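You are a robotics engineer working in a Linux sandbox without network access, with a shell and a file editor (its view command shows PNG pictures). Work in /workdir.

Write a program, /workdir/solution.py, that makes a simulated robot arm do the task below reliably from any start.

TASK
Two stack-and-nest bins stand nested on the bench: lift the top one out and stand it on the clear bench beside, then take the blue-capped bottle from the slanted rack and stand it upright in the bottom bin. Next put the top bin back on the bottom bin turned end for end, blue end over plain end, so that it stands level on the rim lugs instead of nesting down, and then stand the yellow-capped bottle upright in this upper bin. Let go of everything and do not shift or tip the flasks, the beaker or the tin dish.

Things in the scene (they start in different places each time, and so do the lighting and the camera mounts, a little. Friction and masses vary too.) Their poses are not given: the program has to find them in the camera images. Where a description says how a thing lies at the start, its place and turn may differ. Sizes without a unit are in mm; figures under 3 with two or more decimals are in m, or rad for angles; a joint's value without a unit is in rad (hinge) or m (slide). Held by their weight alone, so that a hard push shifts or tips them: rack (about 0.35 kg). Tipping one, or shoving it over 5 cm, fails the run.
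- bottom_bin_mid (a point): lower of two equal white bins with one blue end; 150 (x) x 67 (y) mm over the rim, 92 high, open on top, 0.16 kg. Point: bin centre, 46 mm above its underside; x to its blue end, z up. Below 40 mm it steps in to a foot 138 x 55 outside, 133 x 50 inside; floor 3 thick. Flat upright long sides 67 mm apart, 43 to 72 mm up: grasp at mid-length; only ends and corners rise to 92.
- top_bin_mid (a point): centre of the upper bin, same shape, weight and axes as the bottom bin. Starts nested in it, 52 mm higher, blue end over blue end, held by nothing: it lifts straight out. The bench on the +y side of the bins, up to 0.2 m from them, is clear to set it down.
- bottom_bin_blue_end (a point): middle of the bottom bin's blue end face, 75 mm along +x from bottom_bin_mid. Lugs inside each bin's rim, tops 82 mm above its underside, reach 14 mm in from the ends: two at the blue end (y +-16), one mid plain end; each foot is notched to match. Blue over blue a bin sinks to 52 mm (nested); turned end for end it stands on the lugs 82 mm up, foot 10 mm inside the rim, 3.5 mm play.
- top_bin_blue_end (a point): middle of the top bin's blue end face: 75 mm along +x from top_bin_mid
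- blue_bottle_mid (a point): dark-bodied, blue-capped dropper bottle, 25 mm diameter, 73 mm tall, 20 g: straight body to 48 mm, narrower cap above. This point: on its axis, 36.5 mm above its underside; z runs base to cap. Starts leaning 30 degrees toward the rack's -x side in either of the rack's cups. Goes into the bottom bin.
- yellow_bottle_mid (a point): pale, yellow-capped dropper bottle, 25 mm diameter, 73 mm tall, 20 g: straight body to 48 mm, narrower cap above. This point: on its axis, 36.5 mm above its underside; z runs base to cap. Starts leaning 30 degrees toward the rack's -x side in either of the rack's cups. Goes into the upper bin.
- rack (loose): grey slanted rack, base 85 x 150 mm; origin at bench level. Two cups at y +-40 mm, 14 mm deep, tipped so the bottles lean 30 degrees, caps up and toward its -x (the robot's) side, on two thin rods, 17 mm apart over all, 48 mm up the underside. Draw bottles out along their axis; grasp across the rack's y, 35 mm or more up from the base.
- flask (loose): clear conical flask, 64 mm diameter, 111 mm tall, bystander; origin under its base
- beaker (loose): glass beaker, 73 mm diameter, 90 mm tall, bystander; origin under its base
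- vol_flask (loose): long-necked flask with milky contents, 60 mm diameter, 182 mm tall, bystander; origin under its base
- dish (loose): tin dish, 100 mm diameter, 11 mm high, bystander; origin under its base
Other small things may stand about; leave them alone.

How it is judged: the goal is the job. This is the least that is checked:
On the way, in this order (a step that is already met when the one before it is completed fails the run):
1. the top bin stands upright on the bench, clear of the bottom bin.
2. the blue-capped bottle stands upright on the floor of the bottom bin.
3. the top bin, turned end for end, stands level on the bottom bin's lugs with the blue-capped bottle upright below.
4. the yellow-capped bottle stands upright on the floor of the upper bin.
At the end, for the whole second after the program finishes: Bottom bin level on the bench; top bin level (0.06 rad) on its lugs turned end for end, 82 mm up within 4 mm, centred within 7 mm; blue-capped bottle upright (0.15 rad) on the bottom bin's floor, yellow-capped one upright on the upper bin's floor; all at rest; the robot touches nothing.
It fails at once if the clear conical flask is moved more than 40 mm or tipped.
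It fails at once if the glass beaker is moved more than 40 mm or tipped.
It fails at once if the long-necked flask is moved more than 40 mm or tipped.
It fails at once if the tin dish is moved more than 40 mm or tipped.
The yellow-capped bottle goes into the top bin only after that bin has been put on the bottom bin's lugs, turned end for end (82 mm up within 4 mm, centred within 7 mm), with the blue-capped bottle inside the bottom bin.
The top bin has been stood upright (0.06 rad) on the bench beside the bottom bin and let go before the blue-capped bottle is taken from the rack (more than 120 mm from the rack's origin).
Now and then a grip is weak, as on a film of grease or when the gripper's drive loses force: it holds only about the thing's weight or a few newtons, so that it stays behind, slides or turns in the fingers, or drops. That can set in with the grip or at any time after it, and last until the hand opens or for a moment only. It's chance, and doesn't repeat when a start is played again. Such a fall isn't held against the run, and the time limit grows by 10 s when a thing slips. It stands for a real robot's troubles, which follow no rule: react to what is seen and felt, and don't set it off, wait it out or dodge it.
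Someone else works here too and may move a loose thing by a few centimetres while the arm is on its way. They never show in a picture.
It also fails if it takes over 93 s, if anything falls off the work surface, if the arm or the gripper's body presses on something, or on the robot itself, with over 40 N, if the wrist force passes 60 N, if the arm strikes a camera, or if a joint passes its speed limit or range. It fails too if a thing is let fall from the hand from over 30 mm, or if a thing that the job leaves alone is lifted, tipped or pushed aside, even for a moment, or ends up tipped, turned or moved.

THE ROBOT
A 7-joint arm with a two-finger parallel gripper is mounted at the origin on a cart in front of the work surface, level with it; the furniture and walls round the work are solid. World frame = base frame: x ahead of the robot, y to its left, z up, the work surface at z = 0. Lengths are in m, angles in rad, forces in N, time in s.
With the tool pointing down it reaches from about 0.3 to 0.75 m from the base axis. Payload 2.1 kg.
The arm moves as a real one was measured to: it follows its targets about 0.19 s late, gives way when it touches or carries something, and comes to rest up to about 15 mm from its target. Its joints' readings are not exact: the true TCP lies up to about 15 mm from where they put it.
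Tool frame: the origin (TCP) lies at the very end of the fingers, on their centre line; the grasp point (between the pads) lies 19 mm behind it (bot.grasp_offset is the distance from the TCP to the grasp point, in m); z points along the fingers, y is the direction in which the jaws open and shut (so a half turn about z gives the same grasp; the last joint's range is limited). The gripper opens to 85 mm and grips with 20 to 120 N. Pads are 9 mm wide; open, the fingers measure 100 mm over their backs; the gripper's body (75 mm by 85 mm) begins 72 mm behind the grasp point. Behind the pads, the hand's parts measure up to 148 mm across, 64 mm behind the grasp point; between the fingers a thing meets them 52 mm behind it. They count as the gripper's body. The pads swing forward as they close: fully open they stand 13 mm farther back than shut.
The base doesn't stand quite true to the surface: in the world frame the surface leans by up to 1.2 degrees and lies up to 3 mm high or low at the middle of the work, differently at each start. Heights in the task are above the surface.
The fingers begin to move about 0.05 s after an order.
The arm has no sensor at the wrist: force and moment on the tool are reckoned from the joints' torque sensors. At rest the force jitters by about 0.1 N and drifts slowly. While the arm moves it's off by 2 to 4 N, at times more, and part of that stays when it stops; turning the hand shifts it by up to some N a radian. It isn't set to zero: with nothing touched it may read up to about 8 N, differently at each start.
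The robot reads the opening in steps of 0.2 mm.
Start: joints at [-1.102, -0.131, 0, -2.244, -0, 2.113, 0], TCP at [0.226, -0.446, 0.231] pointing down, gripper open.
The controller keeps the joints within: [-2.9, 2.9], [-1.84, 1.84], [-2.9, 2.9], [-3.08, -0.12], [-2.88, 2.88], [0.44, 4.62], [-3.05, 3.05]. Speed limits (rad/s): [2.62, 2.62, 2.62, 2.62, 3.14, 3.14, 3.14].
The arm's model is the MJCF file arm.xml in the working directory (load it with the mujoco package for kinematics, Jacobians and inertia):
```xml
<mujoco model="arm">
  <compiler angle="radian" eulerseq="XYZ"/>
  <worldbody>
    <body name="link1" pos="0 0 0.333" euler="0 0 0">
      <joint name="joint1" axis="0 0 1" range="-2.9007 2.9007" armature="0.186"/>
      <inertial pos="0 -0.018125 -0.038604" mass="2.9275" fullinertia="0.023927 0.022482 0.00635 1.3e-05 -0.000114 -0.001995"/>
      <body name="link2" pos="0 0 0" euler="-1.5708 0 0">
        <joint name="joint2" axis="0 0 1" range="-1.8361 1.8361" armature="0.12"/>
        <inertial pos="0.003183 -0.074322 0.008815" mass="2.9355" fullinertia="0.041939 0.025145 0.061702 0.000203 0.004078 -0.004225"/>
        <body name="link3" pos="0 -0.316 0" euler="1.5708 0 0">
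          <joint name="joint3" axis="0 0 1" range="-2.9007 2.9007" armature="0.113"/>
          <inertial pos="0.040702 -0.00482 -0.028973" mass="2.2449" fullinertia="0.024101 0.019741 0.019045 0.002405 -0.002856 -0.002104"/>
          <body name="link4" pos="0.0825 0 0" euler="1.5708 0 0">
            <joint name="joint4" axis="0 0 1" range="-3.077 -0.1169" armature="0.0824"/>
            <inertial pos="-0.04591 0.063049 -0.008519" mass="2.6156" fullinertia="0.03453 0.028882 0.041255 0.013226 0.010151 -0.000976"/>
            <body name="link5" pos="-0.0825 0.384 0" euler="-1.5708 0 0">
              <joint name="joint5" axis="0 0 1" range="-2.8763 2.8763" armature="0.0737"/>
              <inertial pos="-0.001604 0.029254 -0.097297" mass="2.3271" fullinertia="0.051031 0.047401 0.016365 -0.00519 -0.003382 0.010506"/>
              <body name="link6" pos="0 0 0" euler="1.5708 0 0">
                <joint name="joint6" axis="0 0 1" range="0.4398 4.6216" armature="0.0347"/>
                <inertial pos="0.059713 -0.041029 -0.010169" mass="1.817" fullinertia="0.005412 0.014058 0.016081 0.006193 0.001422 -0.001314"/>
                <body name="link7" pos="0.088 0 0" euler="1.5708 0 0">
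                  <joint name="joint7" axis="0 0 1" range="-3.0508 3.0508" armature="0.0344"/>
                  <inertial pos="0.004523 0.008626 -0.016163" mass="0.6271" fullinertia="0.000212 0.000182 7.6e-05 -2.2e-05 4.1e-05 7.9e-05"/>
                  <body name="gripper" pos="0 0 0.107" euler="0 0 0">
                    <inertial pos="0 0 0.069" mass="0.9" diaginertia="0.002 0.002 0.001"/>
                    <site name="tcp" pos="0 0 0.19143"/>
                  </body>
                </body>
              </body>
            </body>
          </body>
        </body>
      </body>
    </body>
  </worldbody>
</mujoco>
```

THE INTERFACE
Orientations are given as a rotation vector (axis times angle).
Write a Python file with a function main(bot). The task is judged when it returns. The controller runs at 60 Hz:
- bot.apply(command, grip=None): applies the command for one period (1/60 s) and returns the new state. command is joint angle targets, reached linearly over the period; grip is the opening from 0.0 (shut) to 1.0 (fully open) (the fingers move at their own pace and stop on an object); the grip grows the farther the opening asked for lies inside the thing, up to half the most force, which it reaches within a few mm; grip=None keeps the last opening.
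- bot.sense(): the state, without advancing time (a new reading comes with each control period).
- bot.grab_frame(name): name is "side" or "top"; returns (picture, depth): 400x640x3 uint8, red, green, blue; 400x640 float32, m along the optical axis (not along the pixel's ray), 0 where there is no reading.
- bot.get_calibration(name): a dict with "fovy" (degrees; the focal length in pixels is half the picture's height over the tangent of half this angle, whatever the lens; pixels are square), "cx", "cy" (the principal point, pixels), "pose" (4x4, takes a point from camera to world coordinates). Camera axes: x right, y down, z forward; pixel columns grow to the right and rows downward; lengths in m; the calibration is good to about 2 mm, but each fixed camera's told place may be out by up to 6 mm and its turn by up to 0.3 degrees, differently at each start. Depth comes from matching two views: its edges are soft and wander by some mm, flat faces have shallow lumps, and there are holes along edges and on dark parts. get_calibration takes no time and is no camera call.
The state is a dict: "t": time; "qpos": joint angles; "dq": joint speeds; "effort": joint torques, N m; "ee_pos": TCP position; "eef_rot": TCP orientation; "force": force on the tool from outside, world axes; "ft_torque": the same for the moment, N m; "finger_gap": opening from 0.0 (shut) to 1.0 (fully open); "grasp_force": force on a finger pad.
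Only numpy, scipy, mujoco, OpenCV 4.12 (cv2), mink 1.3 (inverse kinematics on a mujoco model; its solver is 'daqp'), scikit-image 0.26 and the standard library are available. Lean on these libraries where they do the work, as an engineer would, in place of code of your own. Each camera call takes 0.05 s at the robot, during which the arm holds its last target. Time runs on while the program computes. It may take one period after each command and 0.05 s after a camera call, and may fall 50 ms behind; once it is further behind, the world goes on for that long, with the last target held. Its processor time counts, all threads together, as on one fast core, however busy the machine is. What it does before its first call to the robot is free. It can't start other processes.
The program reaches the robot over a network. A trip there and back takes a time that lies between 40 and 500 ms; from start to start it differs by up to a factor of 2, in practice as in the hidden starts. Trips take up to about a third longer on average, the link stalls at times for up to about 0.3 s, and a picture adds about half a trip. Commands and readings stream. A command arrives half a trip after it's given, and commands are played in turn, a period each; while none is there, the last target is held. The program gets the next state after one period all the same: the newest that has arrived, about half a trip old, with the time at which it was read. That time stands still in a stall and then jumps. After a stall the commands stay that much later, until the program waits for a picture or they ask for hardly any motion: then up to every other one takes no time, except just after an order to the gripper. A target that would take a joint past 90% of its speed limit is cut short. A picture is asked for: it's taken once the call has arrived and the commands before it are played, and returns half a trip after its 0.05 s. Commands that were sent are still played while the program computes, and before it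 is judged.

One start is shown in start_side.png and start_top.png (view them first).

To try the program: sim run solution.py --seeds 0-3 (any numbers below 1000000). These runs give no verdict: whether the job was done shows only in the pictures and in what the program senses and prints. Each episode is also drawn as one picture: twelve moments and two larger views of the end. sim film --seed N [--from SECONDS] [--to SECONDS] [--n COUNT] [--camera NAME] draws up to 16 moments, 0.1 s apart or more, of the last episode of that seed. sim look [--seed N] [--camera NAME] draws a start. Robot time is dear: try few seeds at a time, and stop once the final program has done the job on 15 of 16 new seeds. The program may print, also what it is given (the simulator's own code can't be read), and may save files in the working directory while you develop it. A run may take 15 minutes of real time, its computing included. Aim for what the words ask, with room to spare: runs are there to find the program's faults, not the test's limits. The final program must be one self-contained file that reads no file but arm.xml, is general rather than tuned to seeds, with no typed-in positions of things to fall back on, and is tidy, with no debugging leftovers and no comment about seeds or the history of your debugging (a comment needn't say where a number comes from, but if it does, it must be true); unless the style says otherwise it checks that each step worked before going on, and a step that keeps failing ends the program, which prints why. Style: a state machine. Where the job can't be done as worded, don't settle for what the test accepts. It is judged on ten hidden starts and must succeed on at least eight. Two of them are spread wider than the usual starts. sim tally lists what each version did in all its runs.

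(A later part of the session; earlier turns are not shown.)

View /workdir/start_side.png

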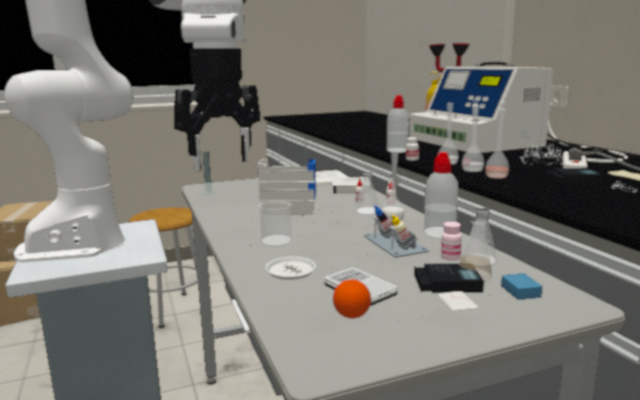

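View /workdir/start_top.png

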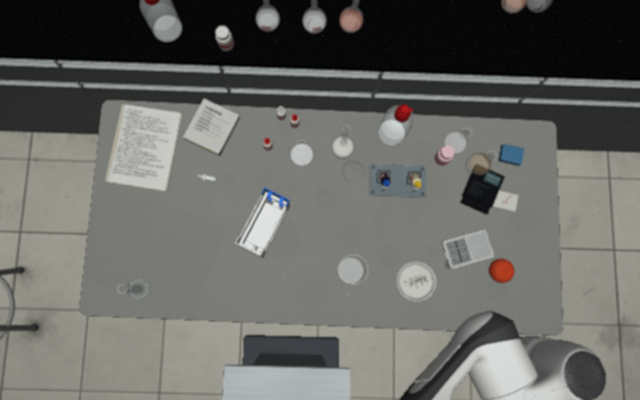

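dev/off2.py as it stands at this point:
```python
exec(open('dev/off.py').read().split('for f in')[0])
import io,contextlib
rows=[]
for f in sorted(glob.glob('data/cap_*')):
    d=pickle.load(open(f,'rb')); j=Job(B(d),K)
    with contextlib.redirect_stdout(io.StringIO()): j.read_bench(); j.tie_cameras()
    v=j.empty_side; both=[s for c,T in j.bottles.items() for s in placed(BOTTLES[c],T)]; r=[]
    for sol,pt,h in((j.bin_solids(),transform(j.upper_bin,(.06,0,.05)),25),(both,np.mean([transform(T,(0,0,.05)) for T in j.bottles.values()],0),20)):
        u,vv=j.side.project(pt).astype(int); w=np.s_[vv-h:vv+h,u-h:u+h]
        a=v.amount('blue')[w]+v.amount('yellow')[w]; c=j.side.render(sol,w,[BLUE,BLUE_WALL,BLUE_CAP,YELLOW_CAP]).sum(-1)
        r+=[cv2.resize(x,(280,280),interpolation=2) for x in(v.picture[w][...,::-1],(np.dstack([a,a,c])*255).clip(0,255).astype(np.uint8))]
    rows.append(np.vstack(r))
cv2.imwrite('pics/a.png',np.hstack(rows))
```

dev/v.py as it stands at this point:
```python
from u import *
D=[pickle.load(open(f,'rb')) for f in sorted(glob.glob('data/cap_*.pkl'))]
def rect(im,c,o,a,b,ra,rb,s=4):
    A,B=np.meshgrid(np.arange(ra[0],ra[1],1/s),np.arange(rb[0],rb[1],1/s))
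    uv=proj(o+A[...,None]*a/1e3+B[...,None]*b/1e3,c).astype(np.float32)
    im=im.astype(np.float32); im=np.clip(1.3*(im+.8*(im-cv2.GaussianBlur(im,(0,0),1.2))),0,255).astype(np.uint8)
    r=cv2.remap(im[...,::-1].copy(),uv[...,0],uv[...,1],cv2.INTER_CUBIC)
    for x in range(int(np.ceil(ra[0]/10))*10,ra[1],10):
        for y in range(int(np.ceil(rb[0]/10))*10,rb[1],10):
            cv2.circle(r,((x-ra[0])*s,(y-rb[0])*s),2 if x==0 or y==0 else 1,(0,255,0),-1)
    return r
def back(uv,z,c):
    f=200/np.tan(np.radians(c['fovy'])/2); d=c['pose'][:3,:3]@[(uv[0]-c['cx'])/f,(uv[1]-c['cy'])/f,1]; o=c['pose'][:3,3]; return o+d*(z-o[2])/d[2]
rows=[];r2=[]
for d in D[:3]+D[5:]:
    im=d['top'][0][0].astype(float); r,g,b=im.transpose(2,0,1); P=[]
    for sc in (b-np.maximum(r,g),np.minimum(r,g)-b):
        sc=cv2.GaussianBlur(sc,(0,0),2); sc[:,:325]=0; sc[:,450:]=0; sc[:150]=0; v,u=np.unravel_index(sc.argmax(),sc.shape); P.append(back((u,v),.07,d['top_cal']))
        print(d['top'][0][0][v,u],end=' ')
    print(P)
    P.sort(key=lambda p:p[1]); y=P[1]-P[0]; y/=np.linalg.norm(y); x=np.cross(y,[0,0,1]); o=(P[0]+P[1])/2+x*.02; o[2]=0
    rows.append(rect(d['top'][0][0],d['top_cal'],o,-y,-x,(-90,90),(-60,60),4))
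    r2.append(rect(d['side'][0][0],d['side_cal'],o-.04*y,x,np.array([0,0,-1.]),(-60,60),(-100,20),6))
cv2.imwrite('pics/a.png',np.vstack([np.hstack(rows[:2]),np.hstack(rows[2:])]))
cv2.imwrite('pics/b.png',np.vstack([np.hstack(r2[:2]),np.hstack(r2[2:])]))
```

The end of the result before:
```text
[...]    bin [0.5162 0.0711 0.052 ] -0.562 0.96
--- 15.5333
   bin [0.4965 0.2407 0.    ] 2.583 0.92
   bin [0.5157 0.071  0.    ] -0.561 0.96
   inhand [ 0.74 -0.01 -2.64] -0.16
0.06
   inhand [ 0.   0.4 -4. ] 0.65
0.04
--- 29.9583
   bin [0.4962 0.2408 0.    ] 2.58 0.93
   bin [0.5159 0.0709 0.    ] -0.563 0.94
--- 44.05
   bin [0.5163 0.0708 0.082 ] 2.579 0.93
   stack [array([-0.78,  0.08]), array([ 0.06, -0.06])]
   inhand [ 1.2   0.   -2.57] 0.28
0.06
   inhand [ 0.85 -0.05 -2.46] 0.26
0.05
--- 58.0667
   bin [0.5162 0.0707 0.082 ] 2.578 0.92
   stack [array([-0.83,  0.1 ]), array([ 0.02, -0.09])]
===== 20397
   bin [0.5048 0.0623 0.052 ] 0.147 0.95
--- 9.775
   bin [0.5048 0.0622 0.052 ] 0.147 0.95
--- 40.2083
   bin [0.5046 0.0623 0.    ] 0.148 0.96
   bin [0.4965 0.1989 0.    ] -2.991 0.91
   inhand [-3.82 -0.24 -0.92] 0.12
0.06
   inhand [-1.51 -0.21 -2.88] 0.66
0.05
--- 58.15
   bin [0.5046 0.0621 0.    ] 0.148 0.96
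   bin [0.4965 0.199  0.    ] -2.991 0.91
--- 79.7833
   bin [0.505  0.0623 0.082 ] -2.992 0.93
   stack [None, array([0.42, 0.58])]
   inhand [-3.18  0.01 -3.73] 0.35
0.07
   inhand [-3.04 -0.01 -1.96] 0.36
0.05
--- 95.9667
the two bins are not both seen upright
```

```bash
cd /workdir; cat > dev/t2.py <<'E'
exec(open('dev/rp.py').read())
import io,contextlib
o=[];o2=[]
for tag in sys.argv[1:]:
 with contextlib.redirect_stdout(io.StringIO()):
  R=load(tag); j=Job(B(R),Kinematics()); j.read_bins(); j.read_bottles(); j.tie_cameras(); F=R['fr']; nb=0
  for i,(n,s,f) in enumerate(F):
    if n=='top' and i>1 and i+1<len(F):
        j.view=BenchView(j.top,f,s['qpos']); j.side_view=View(j.side,F[i+1][2],F[i+1][1]['qpos']); H=j.eye.hand(s['qpos'])
        if H[0,3]>.35: j.sight_hand(j.view,j.side_view)
        if (tag,round(s['t'])) in(('96453',31),('20397',96)):
            im=f[0][130:280,170:340].copy(); o2.append(cv2.resize(im[...,::-1],None,fx=5,fy=5)); print(j.view.blobs('blue'),j.view.bins(),file=sys.stderr)
    if n=='side' and 15<s['finger_gap']*85<27:
        H=j.eye.hand(s['qpos']); u,v=j.side.project(transform(H,(0,0,-.015))).astype(int); w=np.s_[v-22:v+22,u-16:u+16]; nb+=1
        sol=placed(FINGERS,H)+placed(BOTTLES['blue'],H@inv(from_above(.0195))); c=j.side.render(sol,w,[BLUE_CAP,METAL,LABEL])
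        o.append(np.vstack([cv2.resize(x,None,fx=6,fy=6,interpolation=2) for x in (f[0][w][...,::-1],(c*255).astype(np.uint8),j.empty_side.picture[w][...,::-1])]))
cv2.imwrite('pics/a.png',np.vstack([np.hstack(o[:8]),np.hstack(o[8:16])])); cv2.imwrite('pics/b.png',np.hstack(o2))
E
python dev/t2.py 41280 96453 64136 20397
```

View /workdir/pics/a.png

View /workdir/pics/b.png

```text
[(array([285.75      , 188.48529412]), 68), (array([275.09090909, 215.54545455]), 33), (array([200.57894737, 240.05263158]), 19), (array([212.64285714, 245.14285714]), 14)] [array([[ 0.92387953,  0.38268343,  0.        ,  0.50911595],
       [-0.38268343,  0.92387953,  0.        ,  0.06473135],
       [ 0.        ,  0.        ,  1.        ,  0.        ],
       [ 0.        ,  0.        ,  0.        ,  1.        ]])]
[(array([283.42105263, 237.73684211]), 19), (array([270.        , 240.05263158]), 19)] []
```

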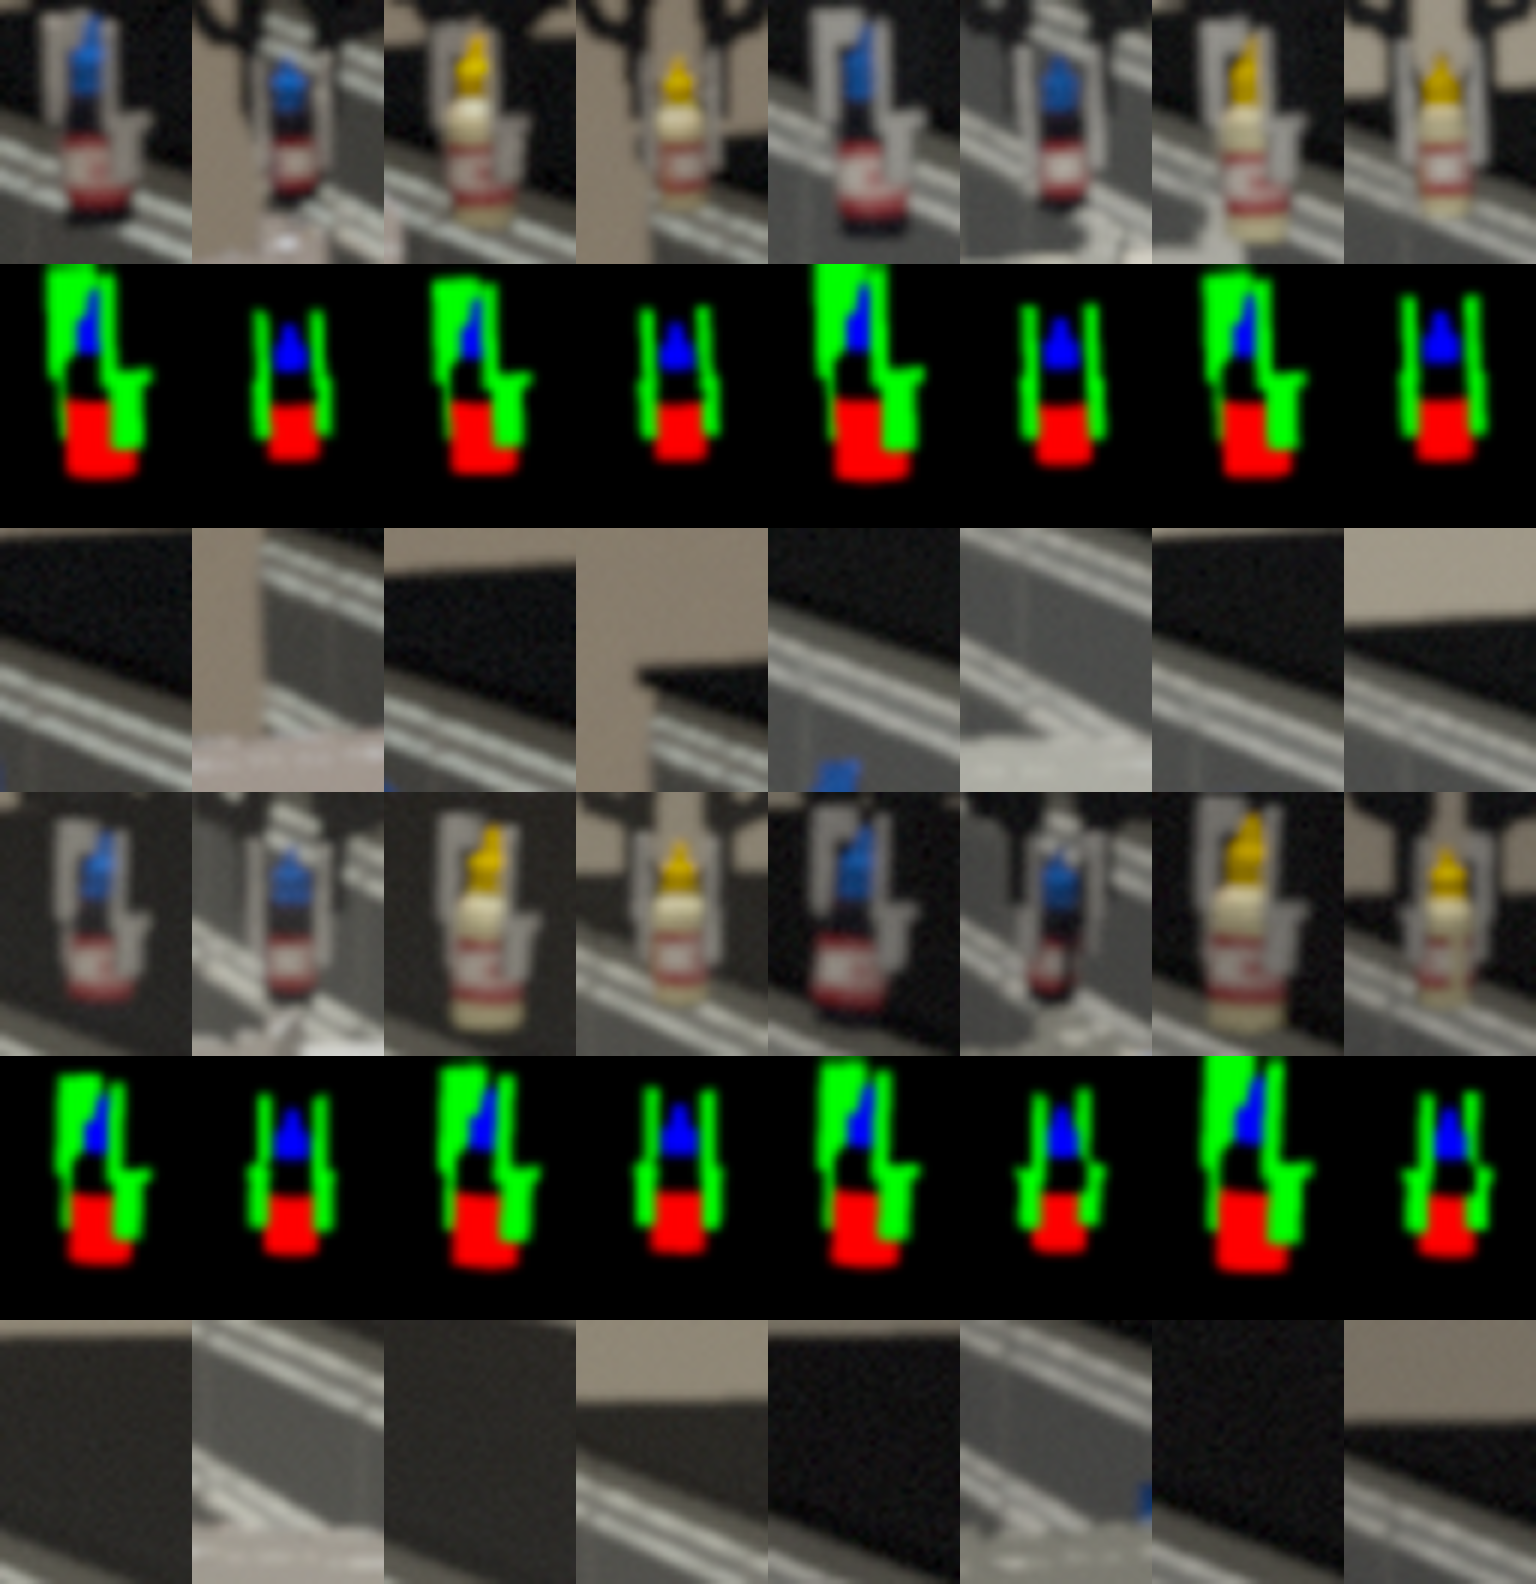

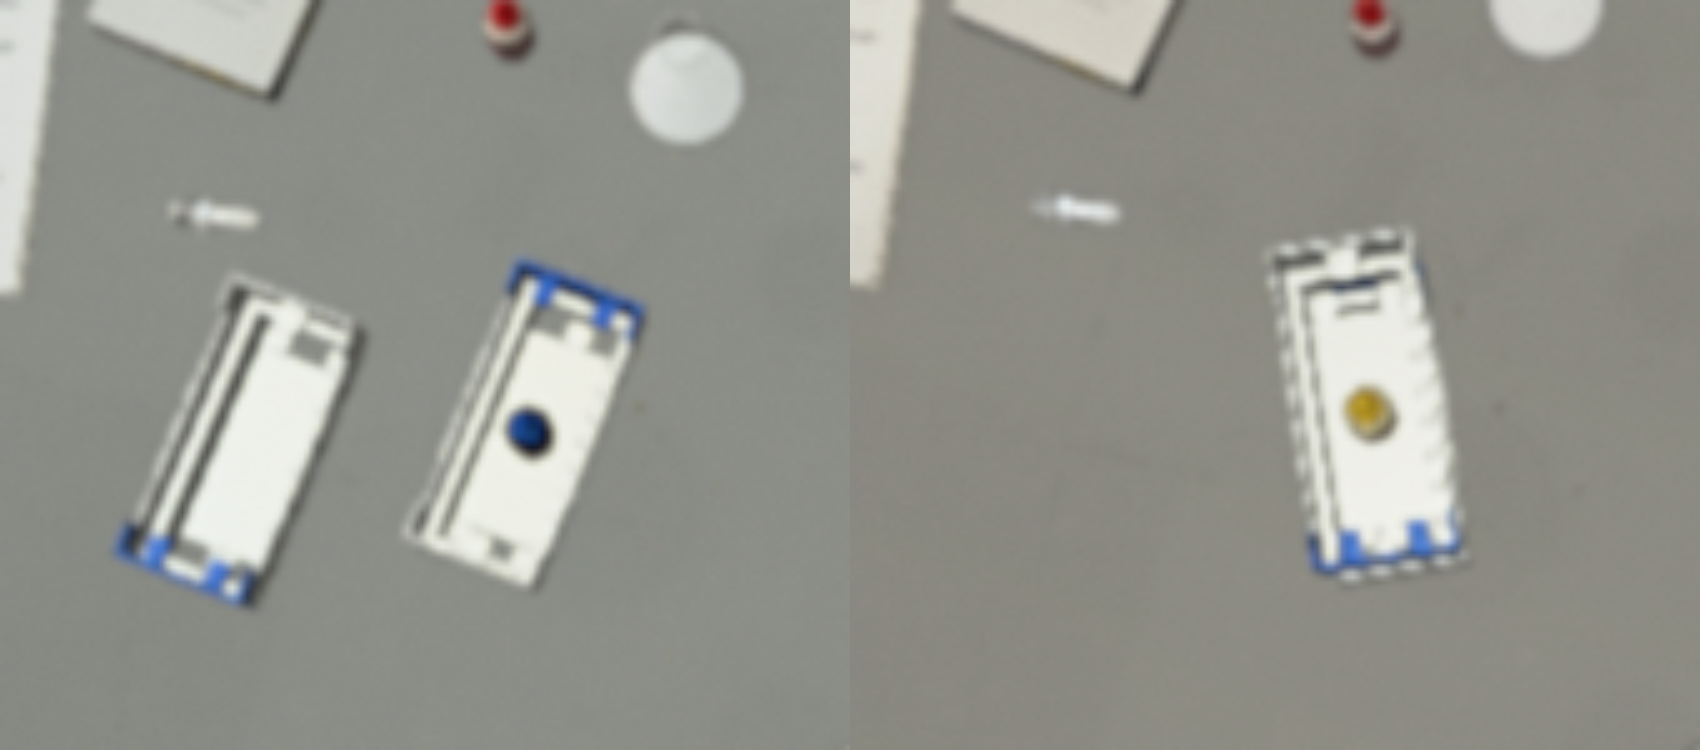

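```bash
cd /workdir && wc -l solution.py && sed -n 1,520p solution.py
```

```bash
cd /workdir && sed -n 520,1000p solution.py
```

```bash
cd /workdir && sed -n 1000,1600p solution.py
```

```bash
cd /workdir && for f in rec.py t.py rp.py ed.py fr.py lg.py; do echo "== $f"; cat dev/$f; done; ls data pics; sim tally
```

```text
1266 solution.py
"""Unstack two bins, load a bottle into each and restack them turned end for end.

Poses are 4x4 matrices in the bench frame: the top camera's told frame, levelled so
that the bench is z = 0. Things are found by fitting rendered models to the top
picture. Joint offsets and camera errors are estimated on the way from sightings of
the hand. The job is a state machine (class Job) that returns to SURVEY after every
step, to check the result and choose the next step from what is seen.
"""
import itertools
from collections import Counter, deque, namedtuple
from enum import Enum, auto

import cv2
import mink
import mujoco
import numpy as np
from numpy.linalg import inv, norm
from scipy.interpolate import CubicSpline
from scipy.optimize import approx_fprime, least_squares
from scipy.spatial.transform import Rotation

cv2.setNumThreads(1)

MM = 1e-3
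RATE = 60
WIDTH, HEIGHT = 640, 400

# Bins and bottles have their origin in the middle of their underside.
BIN_WIDTH, BIN_FLOOR, BIN_RIM = 67 * MM, 3 * MM, 92 * MM
NESTED, ON_LUGS = 52 * MM, 82 * MM
BOTTLE_WIDTH, CAP_HEIGHT = 25 * MM, 60 * MM
FULL_OPENING = 85 * MM
BIN_GRASP = 33 * MM       # TCP above the bin's underside: the pads cover its flat sides
BOTTLE_GRASP = 25 * MM    # TCP above the bottle's underside: the grasp point is 44 mm up
BIN_CARRY = 0.125         # a carried bin's underside: above the other bin and the conical flask
CLEAR = 0.205             # above the tallest bystander and the finished stack
MAX_TRIES = 4


class Setback(Exception):
    """A step went wrong in a way that another try may mend."""


class Hopeless(Exception):
    """The job cannot go on."""


# ---------------------------------------------------------------- geometry

def pose(xyz=(0, 0, 0), rotvec=(0, 0, 0)):
    T = np.eye(4)
    T[:3, :3] = cv2.Rodrigues(np.array(rotvec, float))[0]
    T[:3, 3] = xyz
    return T


def flat(x, y, yaw, z=0.0):
    return pose((x, y, z), (0, 0, yaw))


def up(dz):
    return pose((0, 0, dz))


def at_height(T, z):
    return up(z - T[2, 3]) @ T


def transform(T, points):
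    return np.asarray(points) @ T[:3, :3].T + T[:3, 3]


def heading(T):
    return np.arctan2(T[1, 0], T[0, 0])


def wrap(angle):
    return (angle + np.pi) % (2 * np.pi) - np.pi


def apart(A, B):
    return norm(A[:2, 3] - B[:2, 3])


def from_above(height, turn=0.0):
    """The hand's pose in a thing's frame when it comes down the thing's z axis."""
    return flat(0, 0, turn, height) @ pose(rotvec=(np.pi, 0, 0))


# ---------------------------------------------------------------- shapes (mm)

Solid = namedtuple("Solid", "points side lid")  # convex; the second half of the points is its lid
(BACKGROUND, WHITE, WHITE_WALL, BLUE, BLUE_WALL, PLATE, CUP, BLACK, METAL, LABEL,
 BLUE_BODY, BLUE_CAP, YELLOW_BODY, YELLOW_CAP) = range(14)


def box(x, y, z, side, lid=None):
    points = [(x[i], y[j], z[k]) for k in (0, 1) for i, j in ((0, 0), (1, 0), (1, 1), (0, 1))]
    return Solid(np.array(points) * MM, side, lid)


def drum(radii, z, paint, at=(0, 0), corners=12):
    a = np.linspace(0, 2 * np.pi, corners, endpoint=False)
    rings = [np.c_[at[0] + r * np.cos(a), at[1] + r * np.sin(a), np.full(corners, h)]
             for r, h in zip(radii, z)]
    return Solid(np.vstack(rings) * MM, paint, None)


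def link(a, b, thickness, widths):
    """A black bar between two (y, z) points of the tool frame."""
    a, b = np.array(a, float), np.array(b, float)
    across = np.array([b[1] - a[1], a[0] - b[0]]) * thickness / 2 / norm(b - a)
    points = [(i * w / 2, *(end + j * across))
              for end, w in zip((a, b), widths) for i in (-1, 1) for j in (-1, 1)]
    return Solid(np.array(points) * MM, BLACK, None)


def placed(solids, T):
    return [s._replace(points=transform(T, s.points)) for s in solids]


def bin_shape():
    white, blue = (WHITE_WALL, WHITE), (BLUE_WALL, BLUE)
    parts = [box((-66.5, 53), (-27.5, 27.5), (0, 3), *white),
             box((53, 69), (-7, 7), (0, 3), *white),
             box((-72.5, -61), (-4.5, 4.5), (75, 82), *white)]
    for s, end in ((-1, white), (1, blue)):
        parts += [box((-69, 69), (25 * s, 27.5 * s), (0, 40), WHITE_WALL),
                  box((66.5 * s, 69 * s), (-27.5, 27.5), (0, 40), WHITE_WALL),
                  box((-75, 75), (25 * s, 33.5 * s), (40, 42), *white),
                  box((66.5 * s, 75 * s), (-33.5, 33.5), (40, 42), *white),
                  box((-75, 75), (31.7 * s, 33.2 * s), (42, 72), *white),
                  box((73.2 * s, 74.7 * s), (-33.2, 33.2), (42, 80), end[0]),
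                  box((73.2 * s, 74.7 * s), (-33.2, 33.2), (80, 92), *end),
                  box((57.5, 74.7), (31.7 * s, 33.2 * s), (72, 92), *blue),
                  box((-74.7, -57.5), (31.7 * s, 33.2 * s), (72, 92), *white),
                  box((61, 72.5), (11.5 * s, 20.5 * s), (75, 82), *blue)]
    return parts


def bottle_shape(body, cap):
    return [drum((12.2, 12.2), (0, 9), body), drum((12.2, 12.2), (9, 36), LABEL),
            drum((12.2, 12.2), (36, 47), body), drum((12.2, 8), (47, 52), body),
            drum((7.7, 7.7), (52, 62.5), cap), drum((4.5, 2.5), (62.5, 73), cap)]


def open_hand_shape():
    parts = [drum((36, 36), (-190, -148), BLACK, corners=16),
             box((-9, 9), (-36, 36), (-148, -115), BLACK),
             box((-9, 9), (-32, 32), (-115, -94), BLACK)]
    for s in (-1, 1):
        parts += [link((61 * s, -134), (68 * s, -79), 10, (22, 22)),
                  link((9 * s, -123), (47 * s, -82), 10, (37, 25)),
                  link((68 * s, -83), (46 * s, -75), 6, (22, 22)),
                  link((30 * s, -127), (61 * s, -127), 7, (12, 12)),
                  link((51 * s, -75), (51 * s, -40), 5, (13, 13)),
                  box((-8, 8), (42.5 * s, 49 * s), (-70, -34), METAL)]
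    return parts


def gripping_fingers_shape():
    """The fingers as they stand round a bottle."""
    parts = [box((-12, 12), (-35, 35), (-90, -62), BLACK)]
    for s in (-1, 1):
        parts += [box((-4.5, 4.5), (12 * s, 18 * s), (-22, 0), METAL),
                  box((-8.5, 8.5), (12 * s, 18 * s), (-60, -22), METAL),
                  box((-6, 6), (18 * s, 22 * s), (-62, -28), BLACK)]
    return parts


def hand_envelope(opening):
    """Points on the outside of the hand and wrist, in the tool frame."""
    points = [(0, s * (opening / MM / 2 + 5), z) for s in (-1, 1) for z in (0, -25, -50)]
    points += [(x, y, -85) for x in (-15, 15) for y in (-70, -35, 35, 70)]
    points += [(r * np.cos(a), r * np.sin(a), z) for a in np.arange(8) * np.pi / 4
               for r, z in ((42, -100), (42, -140), (50, -180), (85, -220), (55, -270), (60, -330))]
    return np.array(points) * MM


def without_blue(solids):
    plain = {BLUE: WHITE, BLUE_WALL: WHITE_WALL}
    return [Solid(s.points, plain.get(s.side, s.side), plain.get(s.lid, s.lid)) for s in solids]


BIN = bin_shape()
BOTTLES = {"blue": bottle_shape(BLUE_BODY, BLUE_CAP), "yellow": bottle_shape(YELLOW_BODY, YELLOW_CAP)}
CUPS = [pose((7.5 * MM, y, 17.5 * MM), (0, -np.pi / 6, 0)) for y in (-0.04, 0.04)]
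RACK = ([box((-42.5, 42.5), (-75, 75), (0, 3), CUP, PLATE)]
        + [drum((3.5, 3.5), (3, 4), BLACK, (34 * i, 66.5 * j), 8) for i in (-1, 1) for j in (-1, 1)]
        + [s for cup in CUPS for s in placed([box((-17, 17), (-17, 17), (-3, 12), CUP)], cup)])
OPEN_HAND = open_hand_shape()
FINGERS = gripping_fingers_shape()
DISC_Z = -374
WRIST = drum((55, 55), (-400, -186), METAL)
WRIST_DISC = [drum((33.5, 33.5), (DISC_Z, DISC_Z), BLACK, corners=24)]  # dark cover on the last joint's axis
COLOUR_PAINTS = {"blue": (BLUE, BLUE_WALL, BLUE_CAP), "yellow": (YELLOW_CAP,)}


# ---------------------------------------------------------------- cameras

class Camera:
    def __init__(self, calibration):
        self.focal = HEIGHT / 2 / np.tan(np.radians(calibration["fovy"]) / 2)
        self.centre = np.array([calibration["cx"], calibration["cy"]])
        self.told = np.array(calibration["pose"], float)
        self.pose = self.told

    def project(self, points, T=None):
        T = self.pose if T is None else T
        local = (np.asarray(points) - T[:3, 3]) @ T[:3, :3]
        return local[..., :2] / local[..., 2:] * self.focal + self.centre

    def rays(self, pixels):
        xy = (np.asarray(pixels) - self.centre) / self.focal
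        return np.concatenate([xy, np.ones_like(xy[..., :1])], -1) @ self.pose[:3, :3].T

    def on_plane(self, pixel, z):
        ray = self.rays(pixel)
        return self.pose[:3, 3] + ray * (z - self.pose[2, 3]) / ray[2]

    def cloud(self, depth):
        v, u = np.indices(depth.shape)
        return self.pose[:3, 3] + self.rays(np.dstack([u, v])) * np.where(depth > 0, depth, np.nan)[..., None]

    def sample(self, image, points):
        u, v = np.moveaxis(np.round(self.project(points)).astype(int), -1, 0)
        return image[np.clip(v, 0, HEIGHT - 1), np.clip(u, 0, WIDTH - 1)]

    def window(self, solids, margin):
        pixels = self.project(np.vstack([s.points for s in solids]))
        low = np.clip(pixels.min(0) - margin, 0, (WIDTH - 8, HEIGHT - 8)).astype(int)
        high = np.clip(pixels.max(0) + margin + 1, low + 8, (WIDTH, HEIGHT)).astype(int)
        return np.s_[low[1]:high[1], low[0]:high[0]]

    def render(self, solids, window, paints, blur=0.8, fine=4):
        """The share of each pixel of the window that each paint covers."""
        rows, cols = window
        size = (cols.stop - cols.start, rows.stop - rows.start)
        labels = np.zeros((size[1] * fine, size[0] * fine), np.uint8)
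        points = np.vstack([s.points for s in solids])
        ends = np.cumsum([0] + [len(s.points) for s in solids])
        pixels = (self.project(points) - (cols.start, rows.start) + 0.5) * fine - 0.5
        pixels = np.round(pixels * 16).astype(np.int32)
        if self.pose[2, 2] < -0.7:
            order = np.maximum.reduceat(points[:, 2], ends[:-1])
        else:
            order = np.minimum.reduceat(-points @ self.pose[:3, 2], ends[:-1])
        for i in np.argsort(order, kind="stable"):
            corners = pixels[ends[i]:ends[i + 1]]
            cv2.fillConvexPoly(labels, cv2.convexHull(corners), solids[i].side, shift=4)
            if solids[i].lid is not None:
                cv2.fillConvexPoly(labels, corners[len(corners) // 2:], solids[i].lid, shift=4)
        cover = np.dstack([cv2.resize(cv2.compare(labels, p, cv2.CMP_EQ), size, interpolation=cv2.INTER_AREA)
                           for p in paints])
        return cv2.GaussianBlur(cover.astype(np.float32) / 255, (0, 0), blur).reshape(cover.shape)


Shift = namedtuple("Shift", "pixels noise score")


class View:
    """One picture, and the ways of comparing shapes with it."""

    def __init__(self, camera, frame, joints):
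        self.camera, self.joints = camera, np.array(joints)
        self.picture, self.depth = frame
        self.grey = cv2.cvtColor(self.picture, cv2.COLOR_RGB2GRAY).astype(np.float32)
        self.usable = np.ones(self.grey.shape, bool)
        self.backdrop = None

    def set_backdrop(self, empty):
        """Take the background from the same view with nothing in front, allowing for exposure."""
        gain = np.median(self.grey[::8, ::8] / (empty.grey[::8, ::8] + 1))
        self.backdrop = empty.picture * np.float32(gain)

    def amount(self, colour):
        """How strongly blue or yellow each pixel is, from 0 to 1."""
        r, g, b = cv2.split(self.picture.astype(np.float32))
        if colour == "blue":
            return np.clip((b - r - 10) / 80, 0, 1)
        return np.clip((g - b - 35) / 90, 0, 1)

    def blobs(self, colour):
        """(centre, area) of the patches of a colour, largest first."""
        r, g, b = cv2.split(self.picture.astype(np.float32))
        pure = b - np.maximum(r, g) > 0.25 * b + 12 if colour == "blue" else np.minimum(r, g) - b > 0.25 * r + 35
        joined = cv2.dilate(pure.astype(np.uint8), cv2.getStructuringElement(cv2.MORPH_ELLIPSE, (7, 7)))
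        labels = cv2.connectedComponents(joined)[1][pure]
        pixels = np.argwhere(pure)[:, ::-1]
        return [(pixels[labels == label].mean(0), area)
                for label, area in Counter(labels).most_common() if area >= 8]

    def misfit(self, solids, window, mask):
        """Picture minus rendering, with every paint given the colour that suits it best."""
        paints = [BACKGROUND, *{p for s in solids for p in (s.side, s.lid) if p is not None}]
        cover = self.camera.render(solids, window, paints)[mask]
        seen = self.picture[window][mask].astype(np.float32)
        if self.backdrop is not None:
            seen, cover = seen - cover[:, :1] * self.backdrop[window][mask], cover[:, 1:]
        colours = np.linalg.solve(cover.T @ cover + 1e-3 * np.eye(cover.shape[1]), cover.T @ seen)
        return (seen - cover @ colours).ravel()

    def best_of(self, scenes):
        """The index of the scene that looks most like the picture."""
        window = self.camera.window([s for scene in scenes for s in scene], 3)
        return int(np.argmin([np.abs(self.misfit(s, window, self.usable[window])).sum() for s in scenes]))

    def fit(self, scene, start, steps, usable=None):
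        """The parameters at which scene(parameters) looks most like the picture,
        and the share of the picture's variance there that it explains."""
        start, steps = np.array(start, float), np.array(steps)
        window = self.camera.window(scene(start), 6)
        near = self.camera.render(scene(start), window, [BACKGROUND], blur=2.5)[..., 0] < 0.95
        mask = near & (self.usable if usable is None else usable)[window]
        if mask.sum() <= 0.4 * near.sum():
            return start, 0.0

        def residual(x):
            return self.misfit(scene(start + x * steps), window, mask)

        best = least_squares(residual, np.zeros(len(start)), lambda x: approx_fprime(x, residual, 1.0),
                             loss="soft_l1", f_scale=15, x_scale=3.0, xtol=0.02, ftol=1e-3, max_nfev=10)
        return start + best.x * steps, 1 - np.mean(best.fun ** 2) / (self.picture[window][mask].var(0).mean() + 1)

    def shift(self, solids, paints, amount, weight, reach):
        """The pixel shift that lays the solids' paints over `amount`, or None if none does."""
        rows, cols = window = self.camera.window(solids, 4)
        cover = self.camera.render(solids, window, paints).sum(-1)

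        def around(image):
            padded = np.pad(np.broadcast_to(image, amount.shape), reach).astype(np.float32)
            return padded[rows.start:rows.stop + 2 * reach, cols.start:cols.stop + 2 * reach]

        overlap = cv2.matchTemplate(around(amount * weight), cover, cv2.TM_CCORR)
        expected = cv2.matchTemplate(around(weight), cover ** 2, cv2.TM_CCORR)
        score = 2 * overlap - expected
        v, u = np.unravel_index(score.argmax(), score.shape)
        if not (0 < min(u, v) and max(u, v) < 2 * reach and overlap[v, u] > max(4, 0.45 * expected[v, u])):
            return None
        before, after = score[[v, v - 1], [u - 1, u]], score[[v, v + 1], [u + 1, u]]
        sharpness = 2 * score[v, u] - before - after + 1e-6
        return Shift(np.array([u, v]) - reach + (after - before) / (2 * sharpness), 0.2 + 3 / sharpness,
                     score[v, u])

    def colour_shift(self, solids, colour, reach=8):
        return self.shift(solids, COLOUR_PAINTS[colour], self.amount(colour), 1.0, reach)

    def hand_shift(self, hand, empty, reach):
        """Where the black, open hand is seen against the same view without it."""
        behind = empty.grey * np.median(self.grey[::8, ::8] / (empty.grey[::8, ::8] + 1))
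        contrast = np.clip(behind - 20, 1, None)
        hidden = cv2.dilate((self.grey > behind + 20).astype(np.uint8), np.ones((5, 5), np.uint8))
        wrist = self.camera.project(transform(hand, WRIST.points)).round().astype(np.int32)
        cv2.fillConvexPoly(hidden, cv2.convexHull(wrist), 1)
        return self.shift(placed(OPEN_HAND, hand), [BLACK], np.clip((behind - self.grey) / contrast, 0, 1),
                          np.clip(contrast / 100, 0, 1) ** 2 * (1 - hidden), reach)

    def bottle_in_hand(self, colour, hand, expected, empty):
        """The pose of the held bottle in the tool frame: it may have slid or turned between the pads."""
        self.set_backdrop(empty)
        pads = up(-0.019)

        def seat(x):
            return pads @ pose((x[0], 0, 0), (0, x[1], 0)) @ up(x[2]) @ inv(pads) @ expected

        def scene(x):
            return placed(FINGERS, hand) + placed(BOTTLES[colour], hand @ seat(x))

        options = list(itertools.product([0], np.linspace(-0.8, 0.8, 9), np.linspace(-4, 26, 6) * MM))
        x, _ = self.fit(scene, options[self.best_of([scene(x) for x in options])], (MM, 0.03, MM))
        print("   inhand", (x * [1e3, 1, 1e3]).round(2), round(_, 2))  # DEBUG
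        return seat(x)

    def disc_shift(self, hand, reach):
        """Where the dark disc on top of the wrist is seen."""
        disc = placed(WRIST_DISC, hand)
        dark = np.median(self.grey[self.camera.window(disc, -8)])
        return self.shift(disc, [BLACK], np.clip((1.65 - self.grey / dark) / 0.6, 0, 1), 1.0, reach)


def bench_levelling(camera, depth):
    """The transform that takes the bench, as the camera sees it, to z = 0."""
    points = camera.cloud(depth)[::4, ::4].reshape(-1, 3)
    points = points[(np.abs(points[:, 2]) < 0.035) & (points[:, 0] > 0.25) & (np.abs(points[:, 1]) < 0.5)]
    A = np.c_[points[:, :2], np.ones(len(points))]
    a, b, c = least_squares(lambda k: A @ k - points[:, 2], np.zeros(3), lambda k: A,
                            loss="cauchy", f_scale=3 * MM).x
    return inv(pose((0, 0, c), (b, -a, 0)))


class BenchView(View):
    """The top camera's picture, and the finding of things in it."""

    def __init__(self, camera, frame, joints):
        super().__init__(camera, frame, joints)
        self.height = camera.cloud(self.depth)[..., 2]
        self.bench_colour = np.median(self.picture[::4, ::4][np.abs(self.height[::4, ::4]) < 6 * MM], axis=0)
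        self.usable = cv2.dilate((self.height > CLEAR).astype(np.uint8), np.ones((11, 11), np.uint8)) == 0

    def bins(self):
        """Rough poses of the upright bins that are open to view: a white floor next to a blue end."""
        bench = self.bench_colour.mean()
        whiteness = np.clip((self.grey - bench) / (min(1.6 * bench, 250) - bench), 0, 1)
        white = whiteness > 0.5
        floor = np.array(list(itertools.product(np.linspace(-0.125, -0.025, 11), (-0.016, 0, 0.016), [-0.05])))
        beside = np.array(list(itertools.product(np.linspace(-0.125, -0.025, 6), (-0.048, 0.048), [-0.05])))
        yaws = np.linspace(-np.pi, np.pi, 120, endpoint=False)
        turns = Rotation.from_euler("z", yaws[:, None]).as_matrix().transpose(0, 2, 1)
        found = []
        for pixel, area in self.blobs("blue"):
            if area < 20:
                continue
            end = self.camera.on_plane(pixel, 0.12)
            score = (self.camera.sample(white, end + floor @ turns).mean(1)
                     - self.camera.sample(white, end + beside @ turns).mean(1))
            if score.max() < 0.6:
                continue
            yaw = np.angle(np.exp(1j * yaws[score > score.max() - 0.05]).sum())
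            depths = self.camera.sample(self.height, transform(flat(*end[:2], yaw, end[2]), floor))
            if np.isnan(depths).all():
                continue
            z = min((0.0, NESTED, ON_LUGS), key=lambda level: abs(np.nanquantile(depths, 0.25) - BIN_FLOOR - level))
            T = flat(*self.camera.on_plane(pixel, z + 0.075)[:2], yaw, z) @ pose((-0.068, 0, 0))
            if all(apart(T, other) > 0.05 for other in found):
                found.append(self.lay_on_white(T, whiteness))
        return found

    def lay_on_white(self, guess, whiteness):
        """Slide and turn a bin until its level faces cover the white in the picture."""
        trials = [guess @ flat(0, 0, turn) for turn in np.linspace(-0.25, 0.25, 9)]
        shifts = [self.shift(placed(BIN, T), [WHITE], whiteness, self.usable, 9) for T in trials]
        T, shift = max(zip(trials, shifts), key=lambda trial: trial[1].score if trial[1] else -np.inf)
        if shift is None:
            return guess
        centre = self.camera.on_plane(self.camera.project(T[:3, 3]) + shift.pixels, T[2, 3])
        return flat(*centre[:2], heading(T), T[2, 3])

    def fit_flat(self, shape, guess, ignored=()):
        """Refine the place and turn of a level thing, leaving out the surroundings of
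        the ignored pixels. Returns its pose and the fit's quality."""
        usable = self.usable.astype(np.uint8)
        for u, v in ignored:
            cv2.circle(usable, (round(u), round(v)), 11, 0, -1)
        x = (*guess[:2, 3], heading(guess))
        for _ in range(2):
            x, quality = self.fit(lambda x: placed(shape, flat(*x, guess[2, 3])), x, (MM, MM, 0.015), usable > 0)
        return flat(*x, guess[2, 3]), quality

    def cap(self, colour, bins):
        """The pixel of a bottle's cap; the blue ends of the given bins are passed over."""
        ends = [self.camera.project(transform(T, (0.066, y, 0.07))) for T in bins for y in (-0.025, 0, 0.025)]
        for pixel, area in self.blobs(colour):
            x, y, _ = self.camera.on_plane(pixel, 0.05)
            if (area < 90 and 0.2 < norm((x, y)) < 0.85 and self.usable[int(pixel[1]), int(pixel[0])]
                    and (colour != "blue" or all(norm(pixel - end) > 9 for end in ends))):
                return pixel
        return None

    def rack(self, caps):
        """The rack's pose and its bottles' poses if all these caps stand in it, else None."""
        tips = [self.camera.on_plane(pixel, transform(CUPS[0], (0, 0, CAP_HEIGHT))[2]) for pixel in caps.values()]
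        options = []
        for cups in itertools.permutations(CUPS, len(caps)):
            seats = [transform(cup, (0, 0, CAP_HEIGHT)) for cup in cups]
            shape = RACK + [s for colour, cup in zip(caps, cups) for s in placed(BOTTLES[colour], cup)]
            for yaw in np.linspace(-1.0, 1.0, 21):
                origins = tips - transform(flat(0, 0, yaw), seats)
                if np.ptp(origins, axis=0).max() < 9 * MM:
                    options.append((flat(*origins.mean(0)[:2], yaw), shape, cups))
        if not options:
            return None
        guess, shape, cups = options[self.best_of([placed(shape, T) for T, shape, _ in options])]
        T, quality = self.fit_flat(shape, guess)
        print("   rack", T[:2, 3].round(4), round(heading(T), 3), round(quality, 2))  # DEBUG
        return (T, {colour: T @ cup for colour, cup in zip(caps, cups)}) if quality > 0.6 else None

    def loose_bottle(self, colour, pixel, floor, others):
        """The pose of a bottle that stands or lies on a level floor."""
        options = [flat(*self.camera.on_plane(pixel, floor + CAP_HEIGHT)[:2], 0, floor)]
        cap = self.camera.on_plane(pixel, floor + BOTTLE_WIDTH / 2)
        options += [flat(*cap[:2], yaw, cap[2]) @ pose((-CAP_HEIGHT, 0, 0), (0, np.pi / 2, 0))
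                    for yaw in np.linspace(0, 2 * np.pi, 16, endpoint=False)]
        guess = options[self.best_of([placed(BOTTLES[colour], T) + others for T in options])]
        centre = pose(transform(guess, (0, 0, 0.04)))

        def moved(x):
            return centre @ flat(*x) @ inv(centre) @ guess

        x, _ = self.fit(lambda x: placed(BOTTLES[colour], moved(x)) + others, (0, 0, 0), (MM, MM, 0.03))
        return moved(x)

    def room(self, points):
        """The distance from each point on the bench to the nearest thing that is not bench."""
        smooth = cv2.GaussianBlur(self.picture.astype(np.float32), (0, 0), 1.0)
        taken = (np.abs(smooth - self.bench_colour).max(-1) > 30) | (np.abs(self.height) > 0.02)
        pixels = cv2.distanceTransform((~taken).astype(np.uint8), cv2.DIST_L2, 3)
        return self.camera.sample(pixels, points) * self.camera.pose[2, 3] / self.camera.focal

    def obstructed(self, hand, opening):
        """Whether the hand in this pose would reach into anything on the bench."""
        heights = cv2.dilate(np.where(self.usable, np.nan_to_num(self.height), 0), np.ones((3, 3)))
        points = transform(hand, hand_envelope(opening))
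        return bool(np.any(self.camera.sample(heights, points) > points[:, 2] + 0.012))


# ---------------------------------------------------------------- arm

class Kinematics:
    def __init__(self):
        self.model = mujoco.MjModel.from_xml_path("arm.xml")
        self.model.opt.gravity[:] = 0
        self.data = mujoco.MjData(self.model)
        self.configuration = mink.Configuration(self.model)
        self.task = mink.FrameTask("tcp", "site", position_cost=100, orientation_cost=30, lm_damping=0.1)
        self.posture = mink.PostureTask(self.model, cost=[0, 0, 0.8, 0, 0.2, 0, 0])
        self.posture.set_target(np.zeros(7))
        self.limits = [mink.ConfigurationLimit(self.model, min_distance_from_limits=0.08)]

    def forward(self, q):
        self.data.qpos[:] = q
```

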